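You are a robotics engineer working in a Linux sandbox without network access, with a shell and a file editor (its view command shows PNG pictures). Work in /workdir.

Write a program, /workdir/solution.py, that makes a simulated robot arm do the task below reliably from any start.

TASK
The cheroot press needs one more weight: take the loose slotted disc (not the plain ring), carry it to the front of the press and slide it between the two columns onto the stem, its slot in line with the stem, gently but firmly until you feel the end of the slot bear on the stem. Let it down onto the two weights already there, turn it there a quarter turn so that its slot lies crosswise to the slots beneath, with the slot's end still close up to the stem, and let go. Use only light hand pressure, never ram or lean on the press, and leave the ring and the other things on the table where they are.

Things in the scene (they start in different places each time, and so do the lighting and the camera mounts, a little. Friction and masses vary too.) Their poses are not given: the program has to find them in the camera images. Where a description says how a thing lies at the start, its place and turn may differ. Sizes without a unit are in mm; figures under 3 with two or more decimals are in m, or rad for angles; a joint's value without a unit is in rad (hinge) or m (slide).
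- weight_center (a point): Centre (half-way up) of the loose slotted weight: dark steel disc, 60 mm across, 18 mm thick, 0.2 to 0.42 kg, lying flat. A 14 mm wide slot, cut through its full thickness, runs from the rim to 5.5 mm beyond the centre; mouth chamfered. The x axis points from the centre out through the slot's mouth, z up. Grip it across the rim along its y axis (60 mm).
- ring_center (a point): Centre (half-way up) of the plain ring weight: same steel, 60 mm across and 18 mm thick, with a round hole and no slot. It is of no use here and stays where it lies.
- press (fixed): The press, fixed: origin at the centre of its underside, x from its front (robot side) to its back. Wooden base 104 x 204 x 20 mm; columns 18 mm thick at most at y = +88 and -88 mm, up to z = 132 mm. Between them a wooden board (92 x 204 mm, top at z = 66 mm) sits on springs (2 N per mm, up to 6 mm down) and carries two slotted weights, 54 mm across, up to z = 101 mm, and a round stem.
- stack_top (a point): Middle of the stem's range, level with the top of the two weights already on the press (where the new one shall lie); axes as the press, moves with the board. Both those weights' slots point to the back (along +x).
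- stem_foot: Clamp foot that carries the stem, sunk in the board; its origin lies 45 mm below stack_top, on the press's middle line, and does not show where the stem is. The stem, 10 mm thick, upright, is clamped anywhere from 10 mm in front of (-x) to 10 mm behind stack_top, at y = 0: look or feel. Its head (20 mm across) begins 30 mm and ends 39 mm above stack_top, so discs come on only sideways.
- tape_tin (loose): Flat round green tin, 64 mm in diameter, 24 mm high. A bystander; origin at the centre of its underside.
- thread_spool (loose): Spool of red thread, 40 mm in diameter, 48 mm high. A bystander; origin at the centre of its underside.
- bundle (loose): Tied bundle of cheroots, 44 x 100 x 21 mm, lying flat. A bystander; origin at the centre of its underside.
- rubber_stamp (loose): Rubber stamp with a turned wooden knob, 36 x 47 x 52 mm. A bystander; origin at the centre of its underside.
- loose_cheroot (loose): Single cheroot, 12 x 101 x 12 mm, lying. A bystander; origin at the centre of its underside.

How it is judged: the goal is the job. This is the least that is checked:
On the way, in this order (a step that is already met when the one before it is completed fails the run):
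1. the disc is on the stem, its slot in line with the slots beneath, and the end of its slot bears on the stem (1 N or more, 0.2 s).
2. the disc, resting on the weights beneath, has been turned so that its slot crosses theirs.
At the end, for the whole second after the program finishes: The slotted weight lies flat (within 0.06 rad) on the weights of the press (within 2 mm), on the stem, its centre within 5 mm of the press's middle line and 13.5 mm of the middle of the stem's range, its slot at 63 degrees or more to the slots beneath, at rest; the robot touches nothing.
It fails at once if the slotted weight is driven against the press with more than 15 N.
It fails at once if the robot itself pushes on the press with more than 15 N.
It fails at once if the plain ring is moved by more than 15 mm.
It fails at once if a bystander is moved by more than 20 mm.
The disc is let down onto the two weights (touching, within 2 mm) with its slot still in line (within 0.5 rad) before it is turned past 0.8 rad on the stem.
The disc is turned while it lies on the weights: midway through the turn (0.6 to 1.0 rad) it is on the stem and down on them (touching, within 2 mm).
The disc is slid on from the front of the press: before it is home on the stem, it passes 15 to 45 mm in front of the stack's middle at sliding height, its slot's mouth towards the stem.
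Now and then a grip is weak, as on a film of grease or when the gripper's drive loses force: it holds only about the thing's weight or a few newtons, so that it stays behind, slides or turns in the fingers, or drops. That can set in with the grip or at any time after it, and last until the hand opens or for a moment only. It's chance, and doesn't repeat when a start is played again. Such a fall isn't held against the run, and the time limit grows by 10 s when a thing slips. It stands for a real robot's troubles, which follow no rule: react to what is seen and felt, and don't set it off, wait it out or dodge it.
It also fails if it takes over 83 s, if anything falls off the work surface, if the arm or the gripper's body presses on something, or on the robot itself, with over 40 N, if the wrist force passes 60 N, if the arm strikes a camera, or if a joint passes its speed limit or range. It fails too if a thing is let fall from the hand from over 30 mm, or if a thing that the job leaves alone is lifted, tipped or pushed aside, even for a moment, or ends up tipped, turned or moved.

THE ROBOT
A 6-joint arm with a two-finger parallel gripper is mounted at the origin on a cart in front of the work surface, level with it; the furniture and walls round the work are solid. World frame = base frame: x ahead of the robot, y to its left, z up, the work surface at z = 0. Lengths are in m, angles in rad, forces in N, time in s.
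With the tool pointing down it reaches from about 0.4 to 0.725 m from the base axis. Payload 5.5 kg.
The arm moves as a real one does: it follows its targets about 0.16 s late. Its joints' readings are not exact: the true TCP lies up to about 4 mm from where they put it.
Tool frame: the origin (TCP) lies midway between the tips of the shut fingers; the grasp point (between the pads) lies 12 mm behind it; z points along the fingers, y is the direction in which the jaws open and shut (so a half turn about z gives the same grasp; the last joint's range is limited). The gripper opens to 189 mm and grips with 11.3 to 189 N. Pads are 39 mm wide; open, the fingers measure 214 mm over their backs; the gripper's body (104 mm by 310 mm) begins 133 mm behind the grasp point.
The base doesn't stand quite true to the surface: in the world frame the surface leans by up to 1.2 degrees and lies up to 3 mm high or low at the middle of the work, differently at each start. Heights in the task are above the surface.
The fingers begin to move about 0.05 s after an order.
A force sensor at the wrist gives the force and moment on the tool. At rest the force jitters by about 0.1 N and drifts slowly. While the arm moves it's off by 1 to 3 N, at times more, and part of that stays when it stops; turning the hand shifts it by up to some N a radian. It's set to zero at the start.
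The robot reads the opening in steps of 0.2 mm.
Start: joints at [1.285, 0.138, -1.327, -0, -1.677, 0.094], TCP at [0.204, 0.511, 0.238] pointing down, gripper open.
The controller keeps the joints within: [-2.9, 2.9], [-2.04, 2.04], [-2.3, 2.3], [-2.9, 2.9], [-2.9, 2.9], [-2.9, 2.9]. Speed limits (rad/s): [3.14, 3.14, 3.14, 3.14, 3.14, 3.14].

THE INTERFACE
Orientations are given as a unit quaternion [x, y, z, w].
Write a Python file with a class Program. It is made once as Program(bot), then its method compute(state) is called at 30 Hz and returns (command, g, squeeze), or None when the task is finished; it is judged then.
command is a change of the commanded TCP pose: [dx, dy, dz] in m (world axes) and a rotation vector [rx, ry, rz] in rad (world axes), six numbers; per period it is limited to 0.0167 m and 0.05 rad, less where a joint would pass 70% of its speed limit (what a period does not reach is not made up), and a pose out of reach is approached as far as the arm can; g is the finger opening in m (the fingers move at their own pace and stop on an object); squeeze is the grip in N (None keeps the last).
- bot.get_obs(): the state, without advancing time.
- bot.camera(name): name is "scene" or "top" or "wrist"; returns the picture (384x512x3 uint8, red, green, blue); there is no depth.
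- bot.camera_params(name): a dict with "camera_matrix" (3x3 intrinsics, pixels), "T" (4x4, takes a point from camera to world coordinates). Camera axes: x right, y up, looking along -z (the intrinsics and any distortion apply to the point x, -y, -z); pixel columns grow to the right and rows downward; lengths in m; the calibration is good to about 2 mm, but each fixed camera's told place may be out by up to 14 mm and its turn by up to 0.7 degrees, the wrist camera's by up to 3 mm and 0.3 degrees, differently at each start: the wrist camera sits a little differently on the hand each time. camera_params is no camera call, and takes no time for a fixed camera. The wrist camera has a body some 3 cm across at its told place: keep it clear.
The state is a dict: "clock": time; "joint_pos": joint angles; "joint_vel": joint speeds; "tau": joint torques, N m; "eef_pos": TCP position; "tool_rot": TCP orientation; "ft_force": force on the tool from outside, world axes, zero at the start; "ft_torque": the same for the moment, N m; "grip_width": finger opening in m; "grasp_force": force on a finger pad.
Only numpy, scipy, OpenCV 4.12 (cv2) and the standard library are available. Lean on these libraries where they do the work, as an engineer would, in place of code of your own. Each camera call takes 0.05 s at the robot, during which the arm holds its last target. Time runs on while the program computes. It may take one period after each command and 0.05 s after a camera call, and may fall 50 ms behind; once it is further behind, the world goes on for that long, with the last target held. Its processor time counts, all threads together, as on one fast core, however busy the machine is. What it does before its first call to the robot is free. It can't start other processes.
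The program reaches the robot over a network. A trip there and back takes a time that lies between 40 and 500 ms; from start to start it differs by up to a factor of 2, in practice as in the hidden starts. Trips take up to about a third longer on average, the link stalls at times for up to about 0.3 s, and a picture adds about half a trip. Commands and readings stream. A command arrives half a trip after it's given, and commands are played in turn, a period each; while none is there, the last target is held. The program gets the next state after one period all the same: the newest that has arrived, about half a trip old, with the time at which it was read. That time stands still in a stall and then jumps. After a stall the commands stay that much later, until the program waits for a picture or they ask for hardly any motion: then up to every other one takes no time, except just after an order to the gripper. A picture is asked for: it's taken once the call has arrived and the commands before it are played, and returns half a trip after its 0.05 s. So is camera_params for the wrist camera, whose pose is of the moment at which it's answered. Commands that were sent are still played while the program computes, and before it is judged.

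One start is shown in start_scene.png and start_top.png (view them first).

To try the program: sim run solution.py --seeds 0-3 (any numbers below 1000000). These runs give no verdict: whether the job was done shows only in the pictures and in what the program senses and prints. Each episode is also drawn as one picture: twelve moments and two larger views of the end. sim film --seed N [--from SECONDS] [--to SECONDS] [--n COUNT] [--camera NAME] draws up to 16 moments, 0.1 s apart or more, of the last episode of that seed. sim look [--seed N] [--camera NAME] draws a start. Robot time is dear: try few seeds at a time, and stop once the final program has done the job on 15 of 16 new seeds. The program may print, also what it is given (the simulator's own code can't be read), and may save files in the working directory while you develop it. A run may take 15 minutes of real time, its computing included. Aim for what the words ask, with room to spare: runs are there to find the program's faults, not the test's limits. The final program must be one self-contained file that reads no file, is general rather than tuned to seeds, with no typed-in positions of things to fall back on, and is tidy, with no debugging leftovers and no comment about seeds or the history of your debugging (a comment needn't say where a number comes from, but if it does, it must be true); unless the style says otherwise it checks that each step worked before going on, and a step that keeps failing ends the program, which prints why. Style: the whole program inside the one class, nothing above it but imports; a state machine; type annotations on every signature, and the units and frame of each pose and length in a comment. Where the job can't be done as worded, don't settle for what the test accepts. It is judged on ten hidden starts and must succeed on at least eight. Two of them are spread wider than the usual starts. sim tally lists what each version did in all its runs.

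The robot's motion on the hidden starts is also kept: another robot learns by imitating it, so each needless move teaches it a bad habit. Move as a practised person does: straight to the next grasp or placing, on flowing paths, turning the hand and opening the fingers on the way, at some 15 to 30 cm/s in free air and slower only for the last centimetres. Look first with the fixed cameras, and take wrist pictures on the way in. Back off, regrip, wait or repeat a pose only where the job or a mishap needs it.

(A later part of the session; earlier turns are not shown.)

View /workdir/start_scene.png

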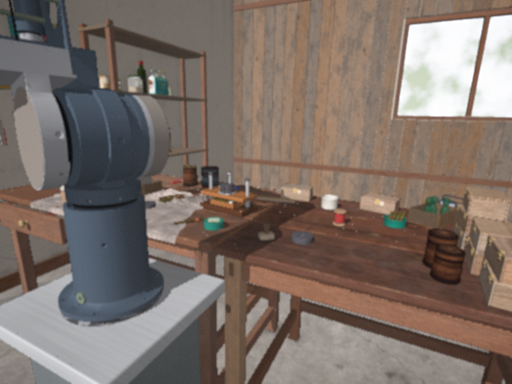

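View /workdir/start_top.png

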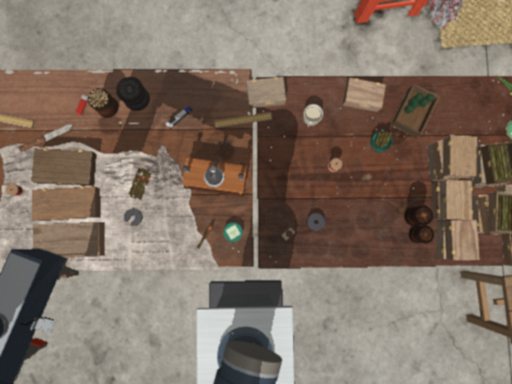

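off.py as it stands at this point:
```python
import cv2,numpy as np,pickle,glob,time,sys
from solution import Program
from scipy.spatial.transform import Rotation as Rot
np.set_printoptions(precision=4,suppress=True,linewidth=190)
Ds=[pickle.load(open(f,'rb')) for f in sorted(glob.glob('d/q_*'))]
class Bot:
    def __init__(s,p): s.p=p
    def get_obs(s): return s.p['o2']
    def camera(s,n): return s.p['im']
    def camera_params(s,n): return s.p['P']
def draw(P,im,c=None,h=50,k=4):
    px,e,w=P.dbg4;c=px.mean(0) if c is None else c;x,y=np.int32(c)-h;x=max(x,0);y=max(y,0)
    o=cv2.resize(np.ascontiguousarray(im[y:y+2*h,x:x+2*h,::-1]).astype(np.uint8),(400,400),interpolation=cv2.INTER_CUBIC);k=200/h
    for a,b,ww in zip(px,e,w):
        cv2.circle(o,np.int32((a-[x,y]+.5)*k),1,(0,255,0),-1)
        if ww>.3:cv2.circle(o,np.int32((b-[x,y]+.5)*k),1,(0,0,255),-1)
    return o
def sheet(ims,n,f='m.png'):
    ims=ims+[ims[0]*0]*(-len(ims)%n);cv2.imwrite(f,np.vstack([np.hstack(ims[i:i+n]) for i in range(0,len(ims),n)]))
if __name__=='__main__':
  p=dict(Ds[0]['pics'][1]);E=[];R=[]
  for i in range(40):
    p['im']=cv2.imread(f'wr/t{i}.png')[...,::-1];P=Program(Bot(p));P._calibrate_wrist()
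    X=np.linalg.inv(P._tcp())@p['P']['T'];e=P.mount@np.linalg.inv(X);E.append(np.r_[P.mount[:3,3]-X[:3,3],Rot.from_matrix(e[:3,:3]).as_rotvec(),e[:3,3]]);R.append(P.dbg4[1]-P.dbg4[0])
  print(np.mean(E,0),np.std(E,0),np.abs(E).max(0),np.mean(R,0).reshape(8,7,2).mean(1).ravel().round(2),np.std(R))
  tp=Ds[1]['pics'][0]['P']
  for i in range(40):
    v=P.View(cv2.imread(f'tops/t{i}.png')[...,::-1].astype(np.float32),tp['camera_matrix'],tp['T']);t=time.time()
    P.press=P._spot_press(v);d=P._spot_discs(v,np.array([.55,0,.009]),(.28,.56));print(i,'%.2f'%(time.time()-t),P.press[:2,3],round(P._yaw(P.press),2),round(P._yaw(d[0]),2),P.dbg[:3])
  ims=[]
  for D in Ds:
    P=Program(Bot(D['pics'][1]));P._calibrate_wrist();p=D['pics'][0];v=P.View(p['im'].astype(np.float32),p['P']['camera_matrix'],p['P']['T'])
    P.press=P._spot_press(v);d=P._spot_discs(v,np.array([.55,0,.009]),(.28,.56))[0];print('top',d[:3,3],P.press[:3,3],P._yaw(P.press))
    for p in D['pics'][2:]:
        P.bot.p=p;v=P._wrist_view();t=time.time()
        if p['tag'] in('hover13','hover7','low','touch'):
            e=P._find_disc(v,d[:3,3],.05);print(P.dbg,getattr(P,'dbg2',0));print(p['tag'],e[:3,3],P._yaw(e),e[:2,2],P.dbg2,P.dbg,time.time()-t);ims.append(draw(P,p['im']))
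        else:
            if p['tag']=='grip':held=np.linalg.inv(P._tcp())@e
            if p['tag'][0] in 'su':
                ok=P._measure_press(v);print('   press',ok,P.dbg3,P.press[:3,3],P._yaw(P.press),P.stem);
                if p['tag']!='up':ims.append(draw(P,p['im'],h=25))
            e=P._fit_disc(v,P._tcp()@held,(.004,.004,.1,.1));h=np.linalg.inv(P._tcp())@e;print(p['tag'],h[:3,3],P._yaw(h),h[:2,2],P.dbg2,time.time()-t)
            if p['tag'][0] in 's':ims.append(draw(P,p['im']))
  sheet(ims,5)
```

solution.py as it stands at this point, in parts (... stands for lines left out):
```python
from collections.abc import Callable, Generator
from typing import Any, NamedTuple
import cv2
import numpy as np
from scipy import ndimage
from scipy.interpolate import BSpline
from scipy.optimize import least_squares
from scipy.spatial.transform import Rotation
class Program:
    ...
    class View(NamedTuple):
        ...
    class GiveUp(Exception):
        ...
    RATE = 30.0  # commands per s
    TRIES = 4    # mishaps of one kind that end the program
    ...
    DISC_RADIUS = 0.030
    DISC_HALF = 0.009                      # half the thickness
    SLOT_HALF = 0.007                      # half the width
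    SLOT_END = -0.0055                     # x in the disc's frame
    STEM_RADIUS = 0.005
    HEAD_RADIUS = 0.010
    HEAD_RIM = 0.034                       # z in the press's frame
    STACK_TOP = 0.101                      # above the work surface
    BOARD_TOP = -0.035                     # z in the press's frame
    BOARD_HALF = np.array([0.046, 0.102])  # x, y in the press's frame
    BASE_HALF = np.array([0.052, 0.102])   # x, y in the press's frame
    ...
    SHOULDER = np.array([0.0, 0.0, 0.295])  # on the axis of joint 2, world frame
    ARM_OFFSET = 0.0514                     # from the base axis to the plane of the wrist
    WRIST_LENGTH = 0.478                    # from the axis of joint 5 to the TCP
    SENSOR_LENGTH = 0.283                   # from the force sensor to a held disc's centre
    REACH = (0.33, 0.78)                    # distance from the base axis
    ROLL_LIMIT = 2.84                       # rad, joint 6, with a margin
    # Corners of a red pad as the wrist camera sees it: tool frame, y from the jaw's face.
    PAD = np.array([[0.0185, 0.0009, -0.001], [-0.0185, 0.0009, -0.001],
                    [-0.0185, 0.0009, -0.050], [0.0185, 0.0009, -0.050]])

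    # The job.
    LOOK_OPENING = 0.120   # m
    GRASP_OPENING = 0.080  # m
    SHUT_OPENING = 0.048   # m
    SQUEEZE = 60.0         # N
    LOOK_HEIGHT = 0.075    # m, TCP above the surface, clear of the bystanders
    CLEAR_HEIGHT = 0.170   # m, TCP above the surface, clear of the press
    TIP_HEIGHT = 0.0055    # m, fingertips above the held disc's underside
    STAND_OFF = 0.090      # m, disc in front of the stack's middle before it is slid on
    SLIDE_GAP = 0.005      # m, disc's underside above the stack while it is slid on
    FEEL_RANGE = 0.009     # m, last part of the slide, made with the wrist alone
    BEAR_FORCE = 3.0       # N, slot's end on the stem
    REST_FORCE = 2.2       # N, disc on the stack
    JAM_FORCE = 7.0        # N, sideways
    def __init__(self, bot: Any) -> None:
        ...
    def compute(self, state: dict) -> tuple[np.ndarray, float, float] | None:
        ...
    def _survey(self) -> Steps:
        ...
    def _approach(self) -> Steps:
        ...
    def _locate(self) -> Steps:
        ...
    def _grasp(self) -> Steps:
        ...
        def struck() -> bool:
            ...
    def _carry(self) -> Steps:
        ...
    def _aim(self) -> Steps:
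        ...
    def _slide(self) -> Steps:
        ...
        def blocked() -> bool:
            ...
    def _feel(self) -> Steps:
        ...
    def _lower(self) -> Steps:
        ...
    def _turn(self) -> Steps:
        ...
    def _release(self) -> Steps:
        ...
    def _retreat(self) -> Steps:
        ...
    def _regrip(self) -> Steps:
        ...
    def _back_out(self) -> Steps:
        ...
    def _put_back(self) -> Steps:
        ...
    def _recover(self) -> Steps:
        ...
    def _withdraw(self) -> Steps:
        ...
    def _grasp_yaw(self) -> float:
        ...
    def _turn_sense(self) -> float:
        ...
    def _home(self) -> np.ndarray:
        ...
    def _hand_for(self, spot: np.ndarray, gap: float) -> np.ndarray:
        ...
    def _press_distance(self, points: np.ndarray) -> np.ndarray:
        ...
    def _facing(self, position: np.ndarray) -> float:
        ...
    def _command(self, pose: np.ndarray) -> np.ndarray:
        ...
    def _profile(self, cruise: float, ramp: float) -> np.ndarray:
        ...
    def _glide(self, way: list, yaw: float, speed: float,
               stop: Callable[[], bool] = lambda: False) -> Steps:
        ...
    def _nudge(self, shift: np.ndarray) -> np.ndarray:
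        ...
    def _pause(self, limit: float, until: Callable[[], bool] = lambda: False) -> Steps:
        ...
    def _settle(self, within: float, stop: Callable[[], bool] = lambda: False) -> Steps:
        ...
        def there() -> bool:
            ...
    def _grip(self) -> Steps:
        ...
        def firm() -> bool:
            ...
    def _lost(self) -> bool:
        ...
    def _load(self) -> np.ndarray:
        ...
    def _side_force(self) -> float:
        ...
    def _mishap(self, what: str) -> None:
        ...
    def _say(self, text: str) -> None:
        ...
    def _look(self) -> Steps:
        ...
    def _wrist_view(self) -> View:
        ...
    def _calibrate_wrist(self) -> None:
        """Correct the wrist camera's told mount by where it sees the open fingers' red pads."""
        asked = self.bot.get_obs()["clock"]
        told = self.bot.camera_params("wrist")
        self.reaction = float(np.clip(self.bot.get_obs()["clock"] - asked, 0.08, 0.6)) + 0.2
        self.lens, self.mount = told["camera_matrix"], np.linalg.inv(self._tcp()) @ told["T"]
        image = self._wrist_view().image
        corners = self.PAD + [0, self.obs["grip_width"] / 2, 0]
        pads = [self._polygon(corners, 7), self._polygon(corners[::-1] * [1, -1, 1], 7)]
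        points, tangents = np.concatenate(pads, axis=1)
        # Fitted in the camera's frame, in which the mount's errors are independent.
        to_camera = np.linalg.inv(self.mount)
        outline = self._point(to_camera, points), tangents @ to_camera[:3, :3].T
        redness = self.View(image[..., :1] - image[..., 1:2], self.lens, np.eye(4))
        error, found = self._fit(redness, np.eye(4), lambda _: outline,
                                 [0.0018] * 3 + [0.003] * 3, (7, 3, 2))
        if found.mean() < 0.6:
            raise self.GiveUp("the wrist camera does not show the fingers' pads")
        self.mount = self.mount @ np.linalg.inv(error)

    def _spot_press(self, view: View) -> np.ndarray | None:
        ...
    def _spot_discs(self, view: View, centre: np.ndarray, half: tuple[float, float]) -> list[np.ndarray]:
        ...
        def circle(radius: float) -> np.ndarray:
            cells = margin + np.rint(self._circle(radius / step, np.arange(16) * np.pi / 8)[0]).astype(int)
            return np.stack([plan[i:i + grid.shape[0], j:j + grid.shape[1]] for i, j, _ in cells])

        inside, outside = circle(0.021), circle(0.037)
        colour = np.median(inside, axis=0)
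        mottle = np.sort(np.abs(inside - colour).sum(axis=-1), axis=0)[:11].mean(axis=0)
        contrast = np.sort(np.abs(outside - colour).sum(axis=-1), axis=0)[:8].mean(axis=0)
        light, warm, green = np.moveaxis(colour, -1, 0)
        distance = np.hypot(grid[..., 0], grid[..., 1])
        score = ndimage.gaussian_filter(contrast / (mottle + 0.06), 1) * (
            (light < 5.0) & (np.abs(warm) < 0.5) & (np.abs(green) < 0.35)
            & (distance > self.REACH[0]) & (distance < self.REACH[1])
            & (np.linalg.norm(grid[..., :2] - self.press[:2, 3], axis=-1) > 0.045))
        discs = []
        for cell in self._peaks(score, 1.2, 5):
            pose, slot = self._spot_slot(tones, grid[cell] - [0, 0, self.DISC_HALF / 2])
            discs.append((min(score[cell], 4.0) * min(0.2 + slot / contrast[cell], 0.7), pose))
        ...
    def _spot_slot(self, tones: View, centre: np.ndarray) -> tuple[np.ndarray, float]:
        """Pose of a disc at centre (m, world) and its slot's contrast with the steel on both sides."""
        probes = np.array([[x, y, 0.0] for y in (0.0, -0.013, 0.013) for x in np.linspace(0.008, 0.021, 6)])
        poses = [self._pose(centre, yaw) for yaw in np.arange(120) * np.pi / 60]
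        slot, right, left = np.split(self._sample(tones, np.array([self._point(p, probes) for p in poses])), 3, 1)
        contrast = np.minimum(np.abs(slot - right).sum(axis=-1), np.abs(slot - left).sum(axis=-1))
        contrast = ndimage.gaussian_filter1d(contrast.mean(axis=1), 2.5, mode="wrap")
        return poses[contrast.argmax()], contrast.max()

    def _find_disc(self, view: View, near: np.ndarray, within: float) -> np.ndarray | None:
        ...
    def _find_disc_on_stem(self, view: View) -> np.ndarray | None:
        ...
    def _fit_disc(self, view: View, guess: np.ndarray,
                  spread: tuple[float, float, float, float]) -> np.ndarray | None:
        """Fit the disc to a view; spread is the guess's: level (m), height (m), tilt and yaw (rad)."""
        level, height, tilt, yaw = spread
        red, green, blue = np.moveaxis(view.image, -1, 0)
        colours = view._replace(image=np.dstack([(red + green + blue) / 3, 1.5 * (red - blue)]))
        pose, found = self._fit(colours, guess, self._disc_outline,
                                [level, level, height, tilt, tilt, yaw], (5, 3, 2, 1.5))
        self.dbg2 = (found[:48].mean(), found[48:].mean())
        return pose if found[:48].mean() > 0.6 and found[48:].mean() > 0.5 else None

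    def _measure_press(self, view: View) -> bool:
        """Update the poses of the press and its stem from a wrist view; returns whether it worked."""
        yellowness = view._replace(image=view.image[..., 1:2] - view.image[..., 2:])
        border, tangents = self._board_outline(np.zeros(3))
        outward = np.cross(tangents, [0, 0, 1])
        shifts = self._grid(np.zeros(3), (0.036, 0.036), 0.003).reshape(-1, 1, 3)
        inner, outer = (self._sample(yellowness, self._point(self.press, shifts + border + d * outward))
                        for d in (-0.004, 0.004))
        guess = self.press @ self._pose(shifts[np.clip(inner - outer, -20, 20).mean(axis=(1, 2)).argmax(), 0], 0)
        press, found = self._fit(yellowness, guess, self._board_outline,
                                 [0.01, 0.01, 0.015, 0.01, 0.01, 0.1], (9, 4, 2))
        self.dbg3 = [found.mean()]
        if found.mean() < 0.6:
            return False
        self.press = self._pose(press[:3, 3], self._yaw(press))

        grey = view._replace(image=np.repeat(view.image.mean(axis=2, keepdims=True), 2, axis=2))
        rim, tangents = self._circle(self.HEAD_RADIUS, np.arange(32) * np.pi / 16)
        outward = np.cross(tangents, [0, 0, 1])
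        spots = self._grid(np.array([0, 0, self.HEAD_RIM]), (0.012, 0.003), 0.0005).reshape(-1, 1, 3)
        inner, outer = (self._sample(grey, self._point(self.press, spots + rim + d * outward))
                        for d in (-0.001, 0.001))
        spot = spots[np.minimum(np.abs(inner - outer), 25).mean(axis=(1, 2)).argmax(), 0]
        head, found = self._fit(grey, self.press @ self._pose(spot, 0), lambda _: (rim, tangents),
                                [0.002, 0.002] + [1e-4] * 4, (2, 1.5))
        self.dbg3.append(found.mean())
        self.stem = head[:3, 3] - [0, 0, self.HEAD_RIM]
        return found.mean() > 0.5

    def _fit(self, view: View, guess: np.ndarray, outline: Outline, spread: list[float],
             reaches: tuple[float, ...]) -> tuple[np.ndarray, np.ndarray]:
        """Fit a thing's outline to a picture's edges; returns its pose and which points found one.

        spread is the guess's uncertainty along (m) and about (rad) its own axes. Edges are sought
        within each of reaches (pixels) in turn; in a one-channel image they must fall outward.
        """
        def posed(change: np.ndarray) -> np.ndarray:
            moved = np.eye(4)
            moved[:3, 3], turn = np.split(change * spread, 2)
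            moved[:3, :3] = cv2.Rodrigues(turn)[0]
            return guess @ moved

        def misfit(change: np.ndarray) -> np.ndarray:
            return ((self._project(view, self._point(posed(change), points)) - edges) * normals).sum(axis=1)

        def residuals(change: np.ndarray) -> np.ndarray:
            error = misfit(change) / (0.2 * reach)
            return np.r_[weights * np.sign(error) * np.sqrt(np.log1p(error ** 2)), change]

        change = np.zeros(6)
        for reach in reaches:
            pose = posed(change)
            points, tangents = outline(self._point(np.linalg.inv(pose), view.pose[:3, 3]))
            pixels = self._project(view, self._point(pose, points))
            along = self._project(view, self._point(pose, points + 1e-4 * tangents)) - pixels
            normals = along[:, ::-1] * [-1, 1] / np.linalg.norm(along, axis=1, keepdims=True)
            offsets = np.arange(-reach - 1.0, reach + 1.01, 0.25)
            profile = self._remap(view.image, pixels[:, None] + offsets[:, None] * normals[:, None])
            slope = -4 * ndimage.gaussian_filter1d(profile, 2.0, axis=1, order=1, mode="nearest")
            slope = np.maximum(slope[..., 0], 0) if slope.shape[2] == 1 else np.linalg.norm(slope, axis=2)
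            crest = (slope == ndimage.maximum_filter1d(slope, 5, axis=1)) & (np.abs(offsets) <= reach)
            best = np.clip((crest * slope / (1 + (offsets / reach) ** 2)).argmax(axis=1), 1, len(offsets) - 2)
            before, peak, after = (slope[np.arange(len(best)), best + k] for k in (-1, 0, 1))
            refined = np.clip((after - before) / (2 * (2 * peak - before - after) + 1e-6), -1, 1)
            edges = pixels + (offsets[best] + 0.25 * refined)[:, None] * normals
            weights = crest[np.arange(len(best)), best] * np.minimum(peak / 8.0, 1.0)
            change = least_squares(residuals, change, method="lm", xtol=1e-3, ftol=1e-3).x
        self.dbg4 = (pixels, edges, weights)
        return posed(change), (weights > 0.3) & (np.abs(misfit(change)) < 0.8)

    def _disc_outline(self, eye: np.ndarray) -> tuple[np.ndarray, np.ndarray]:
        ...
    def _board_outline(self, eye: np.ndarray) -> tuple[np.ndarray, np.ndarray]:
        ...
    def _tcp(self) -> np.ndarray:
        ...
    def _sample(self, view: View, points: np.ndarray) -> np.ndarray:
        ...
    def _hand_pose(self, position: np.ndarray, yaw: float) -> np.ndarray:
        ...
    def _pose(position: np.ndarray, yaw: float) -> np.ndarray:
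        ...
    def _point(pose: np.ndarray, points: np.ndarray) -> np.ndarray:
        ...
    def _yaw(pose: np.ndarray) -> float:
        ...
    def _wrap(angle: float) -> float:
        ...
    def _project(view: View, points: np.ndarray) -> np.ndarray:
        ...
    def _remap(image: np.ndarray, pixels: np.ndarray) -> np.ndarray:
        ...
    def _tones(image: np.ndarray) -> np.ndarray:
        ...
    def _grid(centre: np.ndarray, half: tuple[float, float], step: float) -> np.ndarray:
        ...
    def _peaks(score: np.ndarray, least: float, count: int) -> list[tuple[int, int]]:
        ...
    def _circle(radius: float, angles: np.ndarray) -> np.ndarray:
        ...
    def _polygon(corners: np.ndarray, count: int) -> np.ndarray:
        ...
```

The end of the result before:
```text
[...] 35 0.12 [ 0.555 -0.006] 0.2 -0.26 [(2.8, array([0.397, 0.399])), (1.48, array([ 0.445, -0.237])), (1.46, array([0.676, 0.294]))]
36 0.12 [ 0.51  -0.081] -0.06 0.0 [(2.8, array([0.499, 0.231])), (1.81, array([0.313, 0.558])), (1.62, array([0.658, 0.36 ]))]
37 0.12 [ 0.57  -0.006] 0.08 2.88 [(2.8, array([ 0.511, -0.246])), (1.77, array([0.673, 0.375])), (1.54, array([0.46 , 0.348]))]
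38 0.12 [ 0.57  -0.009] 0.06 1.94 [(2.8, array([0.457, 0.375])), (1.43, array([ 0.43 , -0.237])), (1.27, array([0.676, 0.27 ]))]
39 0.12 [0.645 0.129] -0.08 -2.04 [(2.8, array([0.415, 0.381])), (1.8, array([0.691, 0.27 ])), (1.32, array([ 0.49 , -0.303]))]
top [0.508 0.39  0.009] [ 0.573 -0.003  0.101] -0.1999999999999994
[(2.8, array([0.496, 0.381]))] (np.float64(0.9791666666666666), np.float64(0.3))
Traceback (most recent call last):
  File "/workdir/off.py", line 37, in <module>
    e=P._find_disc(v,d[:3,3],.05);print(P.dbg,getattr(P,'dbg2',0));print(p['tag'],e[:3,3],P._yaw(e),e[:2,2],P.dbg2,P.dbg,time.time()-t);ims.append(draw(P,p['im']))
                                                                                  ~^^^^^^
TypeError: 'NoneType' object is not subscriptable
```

```bash
cd /workdir; python3 - <<'E'
s=open('solution.py').read()
s=s.replace("np.linspace(0.008, 0.021, 6)","np.linspace(0.010, 0.022, 6)").replace("return poses[contrast.argmax()], contrast.max()","return poses[contrast.argmax()], contrast.max() - np.median(contrast)")
s=s.replace("min(score[cell], 4.0) * min(0.2 + slot / contrast[cell], 0.7)","min(score[cell], 6.0) * min(0.1 + slot / contrast[cell], 0.8)")
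s=s.replace("found[48:].mean() > 0.5","found[48:].mean() > 0.0")
open('solution.py','w').write(s)
E
python3 off.py | cut -c1-220
```

View /workdir/m.png

```text
[-0.0002 -0.0008  0.0008 -0.0012  0.0002 -0.0021 -0.0001 -0.0003  0.0008] [0.0012 0.001  0.0012 0.0014 0.0009 0.0018 0.0014 0.0012 0.0012] [0.003  0.0027 0.003  0.0044 0.0018 0.0056 0.0033 0.0029 0.0031] [-0.08 -0.01 -0.
0 0.12 [ 0.645 -0.054] -0.26 -1.05 [(4.8, array([ 0.523, -0.252])), (1.65, array([0.67 , 0.345])), (1.14, array([0.49 , 0.042]))]
1 0.12 [0.672 0.165] 0.22 -2.62 [(4.8, array([0.454, 0.33 ])), (1.74, array([0.703, 0.318])), (1.04, array([0.658, 0.339]))]
2 0.12 [0.585 0.006] -0.18 0.63 [(4.8, array([0.511, 0.393])), (1.4, array([0.652, 0.363])), (1.19, array([0.643, 0.318]))]
3 0.12 [0.546 0.048] 0.04 1.26 [(4.8, array([ 0.574, -0.327])), (1.53, array([0.376, 0.489])), (0.93, array([0.334, 0.561]))]
4 0.12 [ 0.555 -0.033] -0.18 -2.98 [(4.8, array([ 0.457, -0.279])), (1.18, array([0.622, 0.357])), (1.05, array([0.463, 0.336]))]
5 0.12 [0.627 0.129] -0.1 1.1 [(4.8, array([ 0.388, -0.294])), (1.48, array([0.646, 0.363])), (1.34, array([0.322, 0.561]))]
6 0.12 [0.582 0.108] -0.08 2.67 [(4.8, array([0.418, 0.264])), (1.72, array([0.673, 0.366])), (1.33, array([0.706, 0.303]))]
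7 0.13 [0.642 0.09 ] -0.14 -0.42 [(4.73, array([0.514, 0.249])), (1.62, array([0.364, 0.558])), (1.25, array([0.655, 0.288]))]
8 0.12 [0.6   0.078] 0.18 -1.73 [(4.8, array([ 0.418, -0.345])), (1.36, array([0.673, 0.309])), (1.23, array([0.352, 0.081]))]
9 0.12 [ 0.714 -0.06 ] 0.14 -2.78 [(4.8, array([0.379, 0.402])), (1.24, array([0.694, 0.258])), (1.05, array([0.343, 0.555]))]
10 0.12 [ 0.603 -0.009] -0.16 -2.57 [(4.8, array([ 0.4, -0.3])), (1.3, array([0.685, 0.306])), (1.21, array([0.382, 0.063]))]
11 0.12 [ 0.498 -0.015] -0.26 -1.26 [(4.8, array([ 0.373, -0.243])), (1.17, array([0.67 , 0.276])), (1.16, array([0.553, 0.357]))]
12 0.12 [0.603 0.075] -0.2 -1.2 [(4.8, array([0.529, 0.345])), (1.41, array([0.694, 0.282])), (1.18, array([0.652, 0.327]))]
13 0.12 [0.546 0.033] -0.12 0.58 [(4.8, array([ 0.493, -0.198])), (1.62, array([0.379, 0.492])), (0.97, array([0.442, 0.516]))]
14 0.11 [ 0.672 -0.042] 0.18 2.57 [(4.8, array([0.553, 0.39 ])), (1.47, array([0.625, 0.363])), (1.29, array([0.364, 0.033]))]
15 0.11 [0.636 0.051] -0.24 -2.2 [(4.8, array([ 0.382, -0.282])), (1.17, array([0.685, 0.276])), (1.09, array([0.655, 0.249]))]
16 0.12 [ 0.666 -0.108] -0.08 -2.83 [(4.8, array([0.526, 0.348])), (1.85, array([0.682, 0.363])), (0.99, array([0.34 , 0.558]))]
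17 0.12 [0.699 0.   ] -0.06 -1.31 [(4.8, array([0.562, 0.309])), (1.38, array([0.382, 0.141])), (1.38, array([0.7  , 0.303]))]
18 0.12 [ 0.522 -0.042] -0.22 2.25 [(4.8, array([0.4  , 0.309])), (1.65, array([0.67 , 0.339])), (1.38, array([0.322, 0.555]))]
19 0.12 [0.609 0.072] -0.2 1.68 [(4.8, array([0.382, 0.258])), (1.49, array([0.661, 0.372])), (1.48, array([0.361, 0.495]))]
20 0.12 [0.648 0.084] 0.02 1.05 [(4.8, array([0.427, 0.273])), (2.09, array([0.682, 0.3  ])), (1.2, array([0.598, 0.258]))]
21 0.11 [ 0.51  -0.024] -0.24 -1.26 [(4.8, array([ 0.475, -0.267])), (1.08, array([0.67 , 0.288])), (1.06, array([0.649, 0.372]))]
22 0.12 [0.678 0.039] 0.06 0.37 [(3.43, array([0.433, 0.219])), (1.49, array([0.664, 0.357])), (1.48, array([0.322, 0.561]))]
23 0.12 [ 0.684 -0.036] -0.22 2.46 [(4.8, array([0.583, 0.354])), (1.25, array([0.7  , 0.309])), (0.83, array([ 0.475, -0.258]))]
24 0.12 [ 0.63  -0.081] 0.0 0.63 [(4.8, array([ 0.46 , -0.231])), (1.42, array([0.691, 0.36 ])), (1.23, array([0.343, 0.561]))]
25 0.12 [ 0.6   -0.015] -0.08 -0.73 [(4.8, array([ 0.355, -0.255])), (1.15, array([0.697, 0.309])), (1.09, array([0.682, 0.378]))]
26 0.12 [ 0.564 -0.09 ] 0.1 0.68 [(4.8, array([0.415, 0.21 ])), (2.37, array([0.364, 0.501])), (1.44, array([0.667, 0.399]))]
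27 0.12 [ 0.639 -0.027] -0.12 3.14 [(4.8, array([0.469, 0.411])), (1.37, array([0.706, 0.291])), (1.13, array([0.586, 0.321]))]
28 0.12 [0.648 0.087] -0.22 -2.41 [(4.8, array([ 0.358, -0.249])), (1.22, array([0.457, 0.066])), (0.96, array([0.628, 0.273]))]
29 0.12 [0.582 0.135] -0.16 2.83 [(4.8, array([ 0.436, -0.204])), (1.56, array([0.667, 0.375])), (1.42, array([0.667, 0.276]))]
30 0.12 [0.645 0.051] 0.02 -1.73 [(4.8, array([ 0.436, -0.306])), (1.6, array([0.592, 0.39 ])), (1.24, array([0.703, 0.27 ]))]
31 0.12 [ 0.654 -0.012] -0.02 -2.25 [(4.01, array([0.499, 0.279])), (1.29, array([0.37 , 0.147])), (1.01, array([0.688, 0.288]))]
32 0.12 [0.627 0.051] -0.1 -3.09 [(4.8, array([ 0.502, -0.312])), (1.73, array([0.646, 0.27 ])), (1.26, array([0.649, 0.372]))]
33 0.12 [ 0.57  -0.054] -0.12 0.84 [(4.8, array([ 0.439, -0.195])), (1.57, array([0.649, 0.357])), (1.41, array([0.661, 0.267]))]
34 0.12 [0.588 0.171] 0.08 -1.36 [(3.17, array([0.514, 0.333])), (1.43, array([0.652, 0.333])), (1.17, array([0.667, 0.264]))]
35 0.12 [ 0.555 -0.006] 0.2 -0.26 [(4.8, array([0.397, 0.399])), (1.67, array([0.676, 0.294])), (1.35, array([ 0.37 , -0.003]))]
36 0.12 [ 0.51  -0.081] -0.06 0.0 [(3.54, array([0.499, 0.231])), (1.12, array([0.313, 0.558])), (1.1, array([0.67 , 0.282]))]
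37 0.12 [ 0.57  -0.006] 0.08 2.83 [(4.8, array([ 0.511, -0.246])), (2.02, array([0.673, 0.375])), (1.2, array([0.406, 0.03 ]))]
38 0.12 [ 0.57  -0.009] 0.06 1.94 [(4.63, array([0.457, 0.375])), (1.09, array([0.64 , 0.351])), (1.04, array([0.37, 0.06]))]
39 0.12 [0.645 0.129] -0.08 -2.04 [(3.94, array([0.415, 0.381])), (1.43, array([0.688, 0.366])), (1.34, array([0.691, 0.27 ]))]
top [0.508 0.39  0.009] [ 0.573 -0.003  0.101] -0.1999999999999994
[(4.31, array([0.496, 0.381]))] (np.float64(0.9791666666666666), np.float64(0.3))
hover13 [ 0.4918  0.3763 -0.0026] 0.7156416022051063 [0.0008 0.0011] (np.float64(0.9791666666666666), np.float64(0.3)) [(4.31, array([0.496, 0.381]))] 0.012606143951416016
[(3.75, array([0.499, 0.381]))] (np.float64(1.0), np.float64(0.35))
hover7 [ 0.4911  0.376  -0.0007] 0.5436361765223541 [-0.0057 -0.0005] (np.float64(1.0), np.float64(0.35)) [(3.75, array([0.499, 0.381]))] 0.01510763168334961
[(4.67, array([0.499, 0.381]))] (np.float64(0.9791666666666666), np.float64(0.3))
low [0.4918 0.377  0.0024] 0.5693634575602742 [-0.0054 -0.0005] (np.float64(0.9791666666666666), np.float64(0.3)) [(4.67, array([0.499, 0.381]))] 0.013553142547607422
[(4.02, array([0.499, 0.384]))] (np.float64(0.8958333333333334), np.float64(0.35))
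touch [0.4921 0.3773 0.0031] 0.6651899362999341 [-0.0009 -0.0112] (np.float64(0.8958333333333334), np.float64(0.35)) [(4.02, array([0.499, 0.384]))] 0.015358448028564453
grip [-0.0067 -0.0001 -0.0001] -0.018904693318595053 [-0.0557 -0.015 ] (np.float64(0.8541666666666666), np.float64(0.4)) 0.01103663444519043
lift [-0.0052  0.     -0.0009] -0.016403471551430984 [0.1935 0.0197] (np.float64(0.8958333333333334), np.float64(0.65)) 0.011348962783813477
   press True [np.float64(0.9375), np.float64(0.9375)] [ 0.5652 -0.0095  0.0954] -0.20978350348150082 [ 0.5677 -0.0111  0.0954]
stage0.11 [-0.0063  0.0002 -0.0012] -0.0363093411577125 [-0.045  0.026] (np.float64(0.8958333333333334), np.float64(0.6)) 0.026437997817993164
   press True [np.float64(0.84375), np.float64(0.96875)] [ 0.5654 -0.0093  0.0954] -0.21052319715150047 [ 0.567  -0.0106  0.0955]
stage0.08 [-0.0053  0.0001 -0.0023] -0.05370588191270687 [0.1194 0.0093] (np.float64(0.9166666666666666), np.float64(0.55)) 0.026929378509521484
   press True [np.float64(0.890625), np.float64(0.90625)] [ 0.5651 -0.0094  0.0954] -0.20914684008659315 [ 0.5665 -0.0107  0.0954]
stage0.06 [-0.005   0.0001 -0.003 ] -0.041948042612569396 [0.1152 0.003 ] (np.float64(0.875), np.float64(0.55)) 0.025337934494018555
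   press True [np.float64(0.84375), np.float64(0.96875)] [ 0.565  -0.0097  0.0955] -0.2081954859173593 [ 0.5665 -0.0107  0.0955]
up [-0.0055  0.0001 -0.0019] -0.049568045617394564 [0.1223 0.016 ] (np.float64(0.8958333333333334), np.float64(0.6)) 0.02458047866821289
turn [-0.0051  0.0002 -0.0045] -0.0030809980983322795 [-0.0329  0.0124] (np.float64(0.8541666666666666), np.float64(1.0)) 0.008512735366821289
top [ 0.523 -0.252  0.009] [ 0.645 -0.054  0.101] -0.25999999999999945
[(4.8, array([ 0.514, -0.252]))] (np.float64(1.0), np.float64(1.0))
hover13 [ 0.514  -0.2516  0.0044] -1.0772584588631249 [0.0073 0.0059] (np.float64(1.0), np.float64(1.0)) [(4.8, array([ 0.514, -0.252]))] 0.012082338333129883
[(4.8, array([ 0.514, -0.252]))] (np.float64(1.0), np.float64(0.95))
hover7 [ 0.5136 -0.2516  0.004 ] -1.0785643494542323 [0.0073 0.0007] (np.float64(1.0), np.float64(0.95)) [(4.8, array([ 0.514, -0.252]))] 0.011831045150756836
[(4.8, array([ 0.514, -0.252]))] (np.float64(1.0), np.float64(0.9))
low [ 0.5141 -0.2519  0.005 ] -1.0795925611474777 [ 0.0049 -0.0022] (np.float64(1.0), np.float64(0.9)) [(4.8, array([ 0.514, -0.252]))] 0.01137542724609375
[(4.8, array([ 0.514, -0.252]))] (np.float64(1.0), np.float64(0.9))
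touch [ 0.5142 -0.252   0.0053] -1.082051256455544 [0.0072 0.0007] (np.float64(1.0), np.float64(0.9)) [(4.8, array([ 0.514, -0.252]))] 0.011435985565185547
grip [ 0.0015  0.     -0.0055] 0.1275488282042347 [ 0.0207 -0.0122] (np.float64(0.9583333333333334), np.float64(0.9)) 0.00713801383972168
lift [ 0.0016  0.0001 -0.0043] 0.1337324932258291 [ 0.0733 -0.0061] (np.float64(1.0), np.float64(0.95)) 0.008247137069702148
   press True [np.float64(0.859375), np.float64(0.9375)] [ 0.6406 -0.055   0.0979] -0.25040229967777444 [ 0.6474 -0.0581  0.0979]
stage0.11 [ 0.0017  0.0001 -0.004 ] 0.13581259950650798 [ 0.1035 -0.0087] (np.float64(0.9166666666666666), np.float64(0.9)) 0.025400161743164062
   press True [np.float64(0.84375), np.float64(0.96875)] [ 0.6404 -0.0551  0.0981] -0.247505734026108 [ 0.6468 -0.0581  0.0981]
stage0.08 [ 0.0015  0.0002 -0.0044] 0.13646110456911545 [ 0.0847 -0.0287] (np.float64(0.9166666666666666), np.float64(0.95)) 0.02611088752746582
   press True [np.float64(0.78125), np.float64(0.84375)] [ 0.6407 -0.0549  0.0982] -0.24672720151407931 [ 0.6462 -0.0577  0.0982]
stage0.06 [ 0.0014  0.0001 -0.0049] 0.1242513030763843 [ 0.0303 -0.0177] (np.float64(0.8125), np.float64(0.9)) 0.025676965713500977
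   press True [np.float64(0.796875), np.float64(0.96875)] [ 0.6408 -0.0552  0.0986] -0.2485819927689045 [ 0.6464 -0.0576  0.0986]
up [ 0.0014  0.0002 -0.0035] 0.13810579508984672 [ 0.1049 -0.0122] (np.float64(0.9583333333333334), np.float64(0.85)) 0.02451014518737793
turn [ 0.0016  0.0001 -0.005 ] 0.12245995690603916 [0.0646 0.0048] (np.float64(0.9166666666666666), np.float64(0.95)) 0.007437944412231445
```

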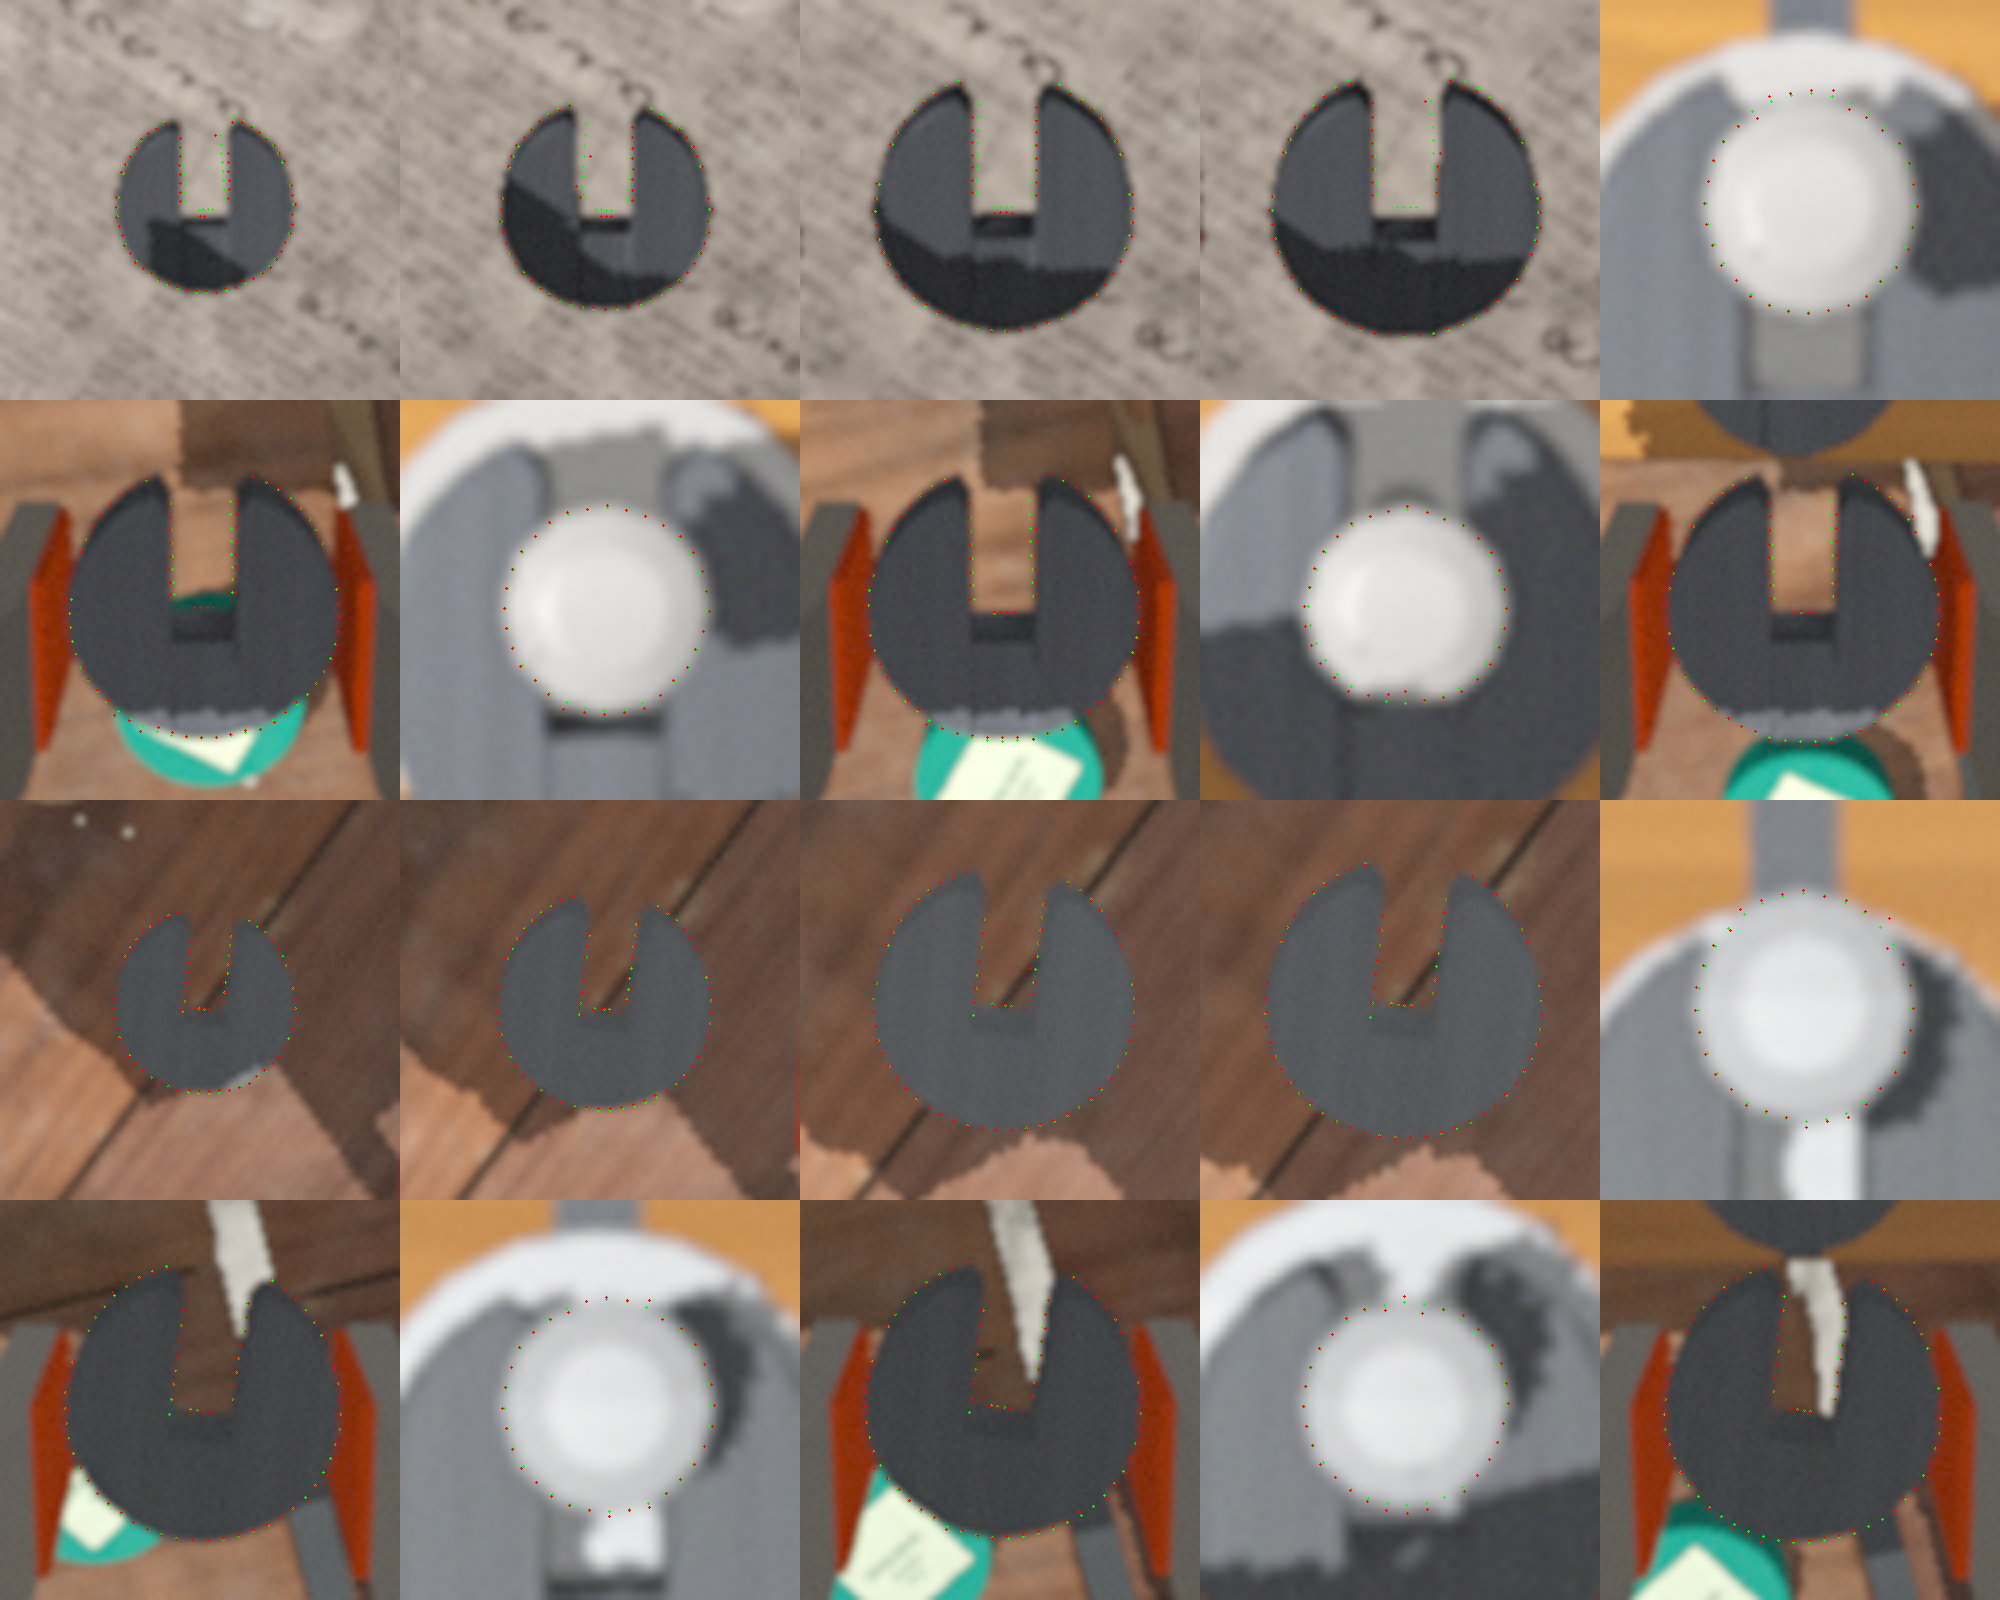

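```bash
cd /workdir; python3 - <<'E'
s=open('solution.py').read()
s=s.replace('''    # The job.
''','''    # Mixes of red, green and blue in which edges are sought.
    REDNESS = np.array([[1.0], [-1.0], [0.0]])
    YELLOWNESS = np.array([[0.0], [1.0], [-1.0]])
    ANY_COLOUR = np.array([[1 / 3, 1.5], [1 / 3, 0.0], [1 / 3, -1.5]])
    GAMMA = 2.2

    # The job.
''')
s=s.replace('''        redness = self.View(image[..., :1] - image[..., 1:2], self.lens, np.eye(4))
        error, found = self._fit(redness, np.eye(4), lambda _: outline,
''','''        error, found = self._fit(self.View(image, self.lens, np.eye(4)), self.REDNESS, np.eye(4), lambda _: outline,
''')
s=s.replace('''        red, green, blue = np.moveaxis(view.image, -1, 0)
        colours = view._replace(image=np.dstack([(red + green + blue) / 3, 1.5 * (red - blue)]))
        pose, found = self._fit(colours, guess''','''        pose, found = self._fit(view, self.ANY_COLOUR, guess''')
s=s.replace("self._fit(yellowness, guess","self._fit(view, self.YELLOWNESS, guess")
s=s.replace("grey = view._replace(image=np.repeat(view.image.mean(axis=2, keepdims=True), 2, axis=2))","grey = view._replace(image=view.image[..., 1].copy())")
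s=s.replace("self._fit(grey, self.press","self._fit(view, self.ANY_COLOUR, self.press")
s=s.replace("def _fit(self, view: View, guess","def _fit(self, view: View, mix: np.ndarray, guess")
s=s.replace("in a one-channel image they","in a one-channel mix they")
s=s.replace("        change = np.zeros(6)\n        for reach","        light = (view.image / 255) ** self.GAMMA  # blur shifts an edge unless it is found in linear light\n        change = np.zeros(6)\n        for reach")
s=s.replace('''self._remap(view.image, pixels[:, None] + offsets[:, None] * normals[:, None])
            slope = -4 * ndimage.gaussian_filter1d(profile, 2.0, axis=1, order=1, mode="nearest")
''','''self._remap(light, pixels[:, None] + offsets[:, None] * normals[:, None])
            levels = 255 / self.GAMMA * (profile.mean(axis=(1, 2), keepdims=True) + 1e-3) ** (1 / self.GAMMA - 1)
            slope = -4 * levels * ndimage.gaussian_filter1d(profile @ mix, 2.0, axis=1, order=1, mode="nearest")
''')
open('solution.py','w').write(s)
E
sed -i 's/^np.set_print/Program.GAMMA=float(sys.argv[1]) if len(sys.argv)>1 and __name__=="__main__" else 2.2\nnp.set_print/; s/print(P.dbg,getattr(P,.dbg2.,0));//' off.py; python3 off.py 2.2| grep -v '^[0-9]' | sed 's/np.float64//g' | cut -c1-330
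```

```text
[-0.0002 -0.0004  0.0004  0.0005  0.0005 -0.0015 -0.0001 -0.0004  0.0004] [0.0012 0.001  0.0012 0.0012 0.0008 0.002  0.0014 0.0012 0.0013] [0.0029 0.0026 0.0025 0.0032 0.002  0.0053 0.0034 0.003  0.0026] [-0.61 -0.06 -0.52  0.41  0.08  0.01  0.03 -0.03  0.01 -0.   -0.07 -0.05 -0.    0.    0.02  0.03] 0.41039349274408216
top [0.508 0.39  0.009] [ 0.573 -0.003  0.101] -0.1999999999999994
hover13 [0.4929 0.3774 0.0034] 0.5792560098704698 [-0.0017  0.0071] ((1.0), (0.4)) [(4.29, array([0.496, 0.381]))] 0.014397859573364258
hover7 [0.4922 0.3771 0.0039] 0.6636013291257975 [-0.0045 -0.0015] ((1.0), (0.4)) [(3.78, array([0.499, 0.381]))] 0.014716863632202148
low [0.493  0.3779 0.0062] 0.5891463814169348 [-0.0027 -0.0004] ((0.9583333333333334), (0.65)) [(4.61, array([0.499, 0.381]))] 0.013638496398925781
touch [0.4932 0.3781 0.0068] 0.6338664456108103 [-0.0013 -0.0147] ((0.9166666666666666), (0.55)) [(3.96, array([0.499, 0.384]))] 0.016412019729614258
grip [-0.0054 -0.     -0.0033] 0.007878125954614486 [-0.0358 -0.0045] ((1.0), (0.8)) 0.009511947631835938
lift [-0.0054 -0.     -0.003 ] -0.007614557296193758 [-0.0133 -0.0082] ((0.9791666666666666), (0.8)) 0.009865760803222656
   press True [(0.796875), (0.875)] [ 0.5654 -0.0095  0.0946] -0.20895433311938807 [ 0.5678 -0.0111  0.0946]
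stage0.11 [-0.0051 -0.     -0.0037] 0.0047307098584651805 [-0.0084  0.0058] ((0.9166666666666666), (1.0)) 0.025531530380249023
   press True [(0.828125), (1.0)] [ 0.5653 -0.0092  0.0948] -0.20980743671213703 [ 0.567  -0.0106  0.0948]
stage0.08 [-0.0052 -0.     -0.0038] -0.010401119769688905 [0.     0.0009] ((1.0), (1.0)) 0.02642655372619629
   press True [(0.84375), (0.90625)] [ 0.5648 -0.009   0.0945] -0.2090373935652929 [ 0.5662 -0.0105  0.0945]
stage0.06 [-0.0048 -0.0001 -0.0038] -0.0051347724572856236 [0.0735 0.0015] ((0.9791666666666666), (1.0)) 0.02686142921447754
   press True [(0.796875), (0.875)] [ 0.5646 -0.009   0.0943] -0.20953731494274677 [ 0.5663 -0.0105  0.0943]
up [-0.005  -0.0001 -0.0036] -0.00946432188575618 [0.0596 0.006 ] ((0.9583333333333334), (0.95)) 0.02557373046875
turn [-0.005  -0.0001 -0.0039] 0.02075665702612788 [0.0259 0.0096] ((0.9791666666666666), (1.0)) 0.008319616317749023
top [ 0.523 -0.252  0.009] [ 0.645 -0.054  0.101] -0.25999999999999945
hover13 [ 0.5143 -0.2517  0.0046] -1.077241346483308 [0.005  0.0012] ((1.0), (0.95)) [(4.8, array([ 0.514, -0.252]))] 0.011740446090698242
hover7 [ 0.5138 -0.2517  0.0042] -1.0786153959468223 [ 0.0061 -0.0002] ((1.0), (0.9)) [(4.8, array([ 0.514, -0.252]))] 0.011326313018798828
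low [ 0.5143 -0.2521  0.0053] -1.08199161082136 [ 0.0041 -0.0028] ((0.9791666666666666), (0.9)) [(4.8, array([ 0.514, -0.252]))] 0.011506080627441406
touch [ 0.5144 -0.2521  0.0055] -1.082448718509319 [ 0.0062 -0.004 ] ((0.9791666666666666), (0.9)) [(4.8, array([ 0.514, -0.252]))] 0.011431217193603516
grip [ 0.0018  0.     -0.0058] 0.12462492472082115 [0.0407 0.0002] ((0.9583333333333334), (0.9)) 0.007633686065673828
lift [ 0.0018  0.0001 -0.0053] 0.1290360140183406 [ 0.0567 -0.002 ] ((1.0), (0.95)) 0.008704900741577148
   press True [(0.875), (0.84375)] [ 0.641  -0.0553  0.0969] -0.24983496923857354 [ 0.6477 -0.0583  0.0969]
stage0.11 [ 0.0018  0.     -0.0052] 0.1373159339060566 [ 0.0591 -0.0044] ((0.9166666666666666), (0.9)) 0.02571582794189453
   press True [(0.75), (0.96875)] [ 0.6401 -0.0551  0.0973] -0.2500888048370623 [ 0.6469 -0.0582  0.0973]
stage0.08 [ 0.0018  0.0001 -0.0051] 0.13195697788533767 [ 0.0679 -0.0116] ((0.8958333333333334), (1.0)) 0.025403738021850586
   press True [(0.75), (0.90625)] [ 0.6402 -0.055   0.0973] -0.2491725196292704 [ 0.6462 -0.0578  0.0973]
stage0.06 [ 0.0017  0.0001 -0.0052] 0.1252547158495992 [ 0.0152 -0.0194] ((0.8333333333333334), (0.9)) 0.025281190872192383
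   press True [(0.765625), (0.96875)] [ 0.6401 -0.0549  0.0969] -0.24877372572493722 [ 0.6463 -0.0577  0.0969]
up [ 0.0018  0.0001 -0.0049] 0.12785883967212935 [ 0.064  -0.0127] ((0.9791666666666666), (0.85)) 0.022846460342407227
turn [ 0.0017 -0.     -0.0054] 0.12121421669742548 [0.0546 0.0127] ((0.8541666666666666), (0.9)) 0.007118701934814453
```

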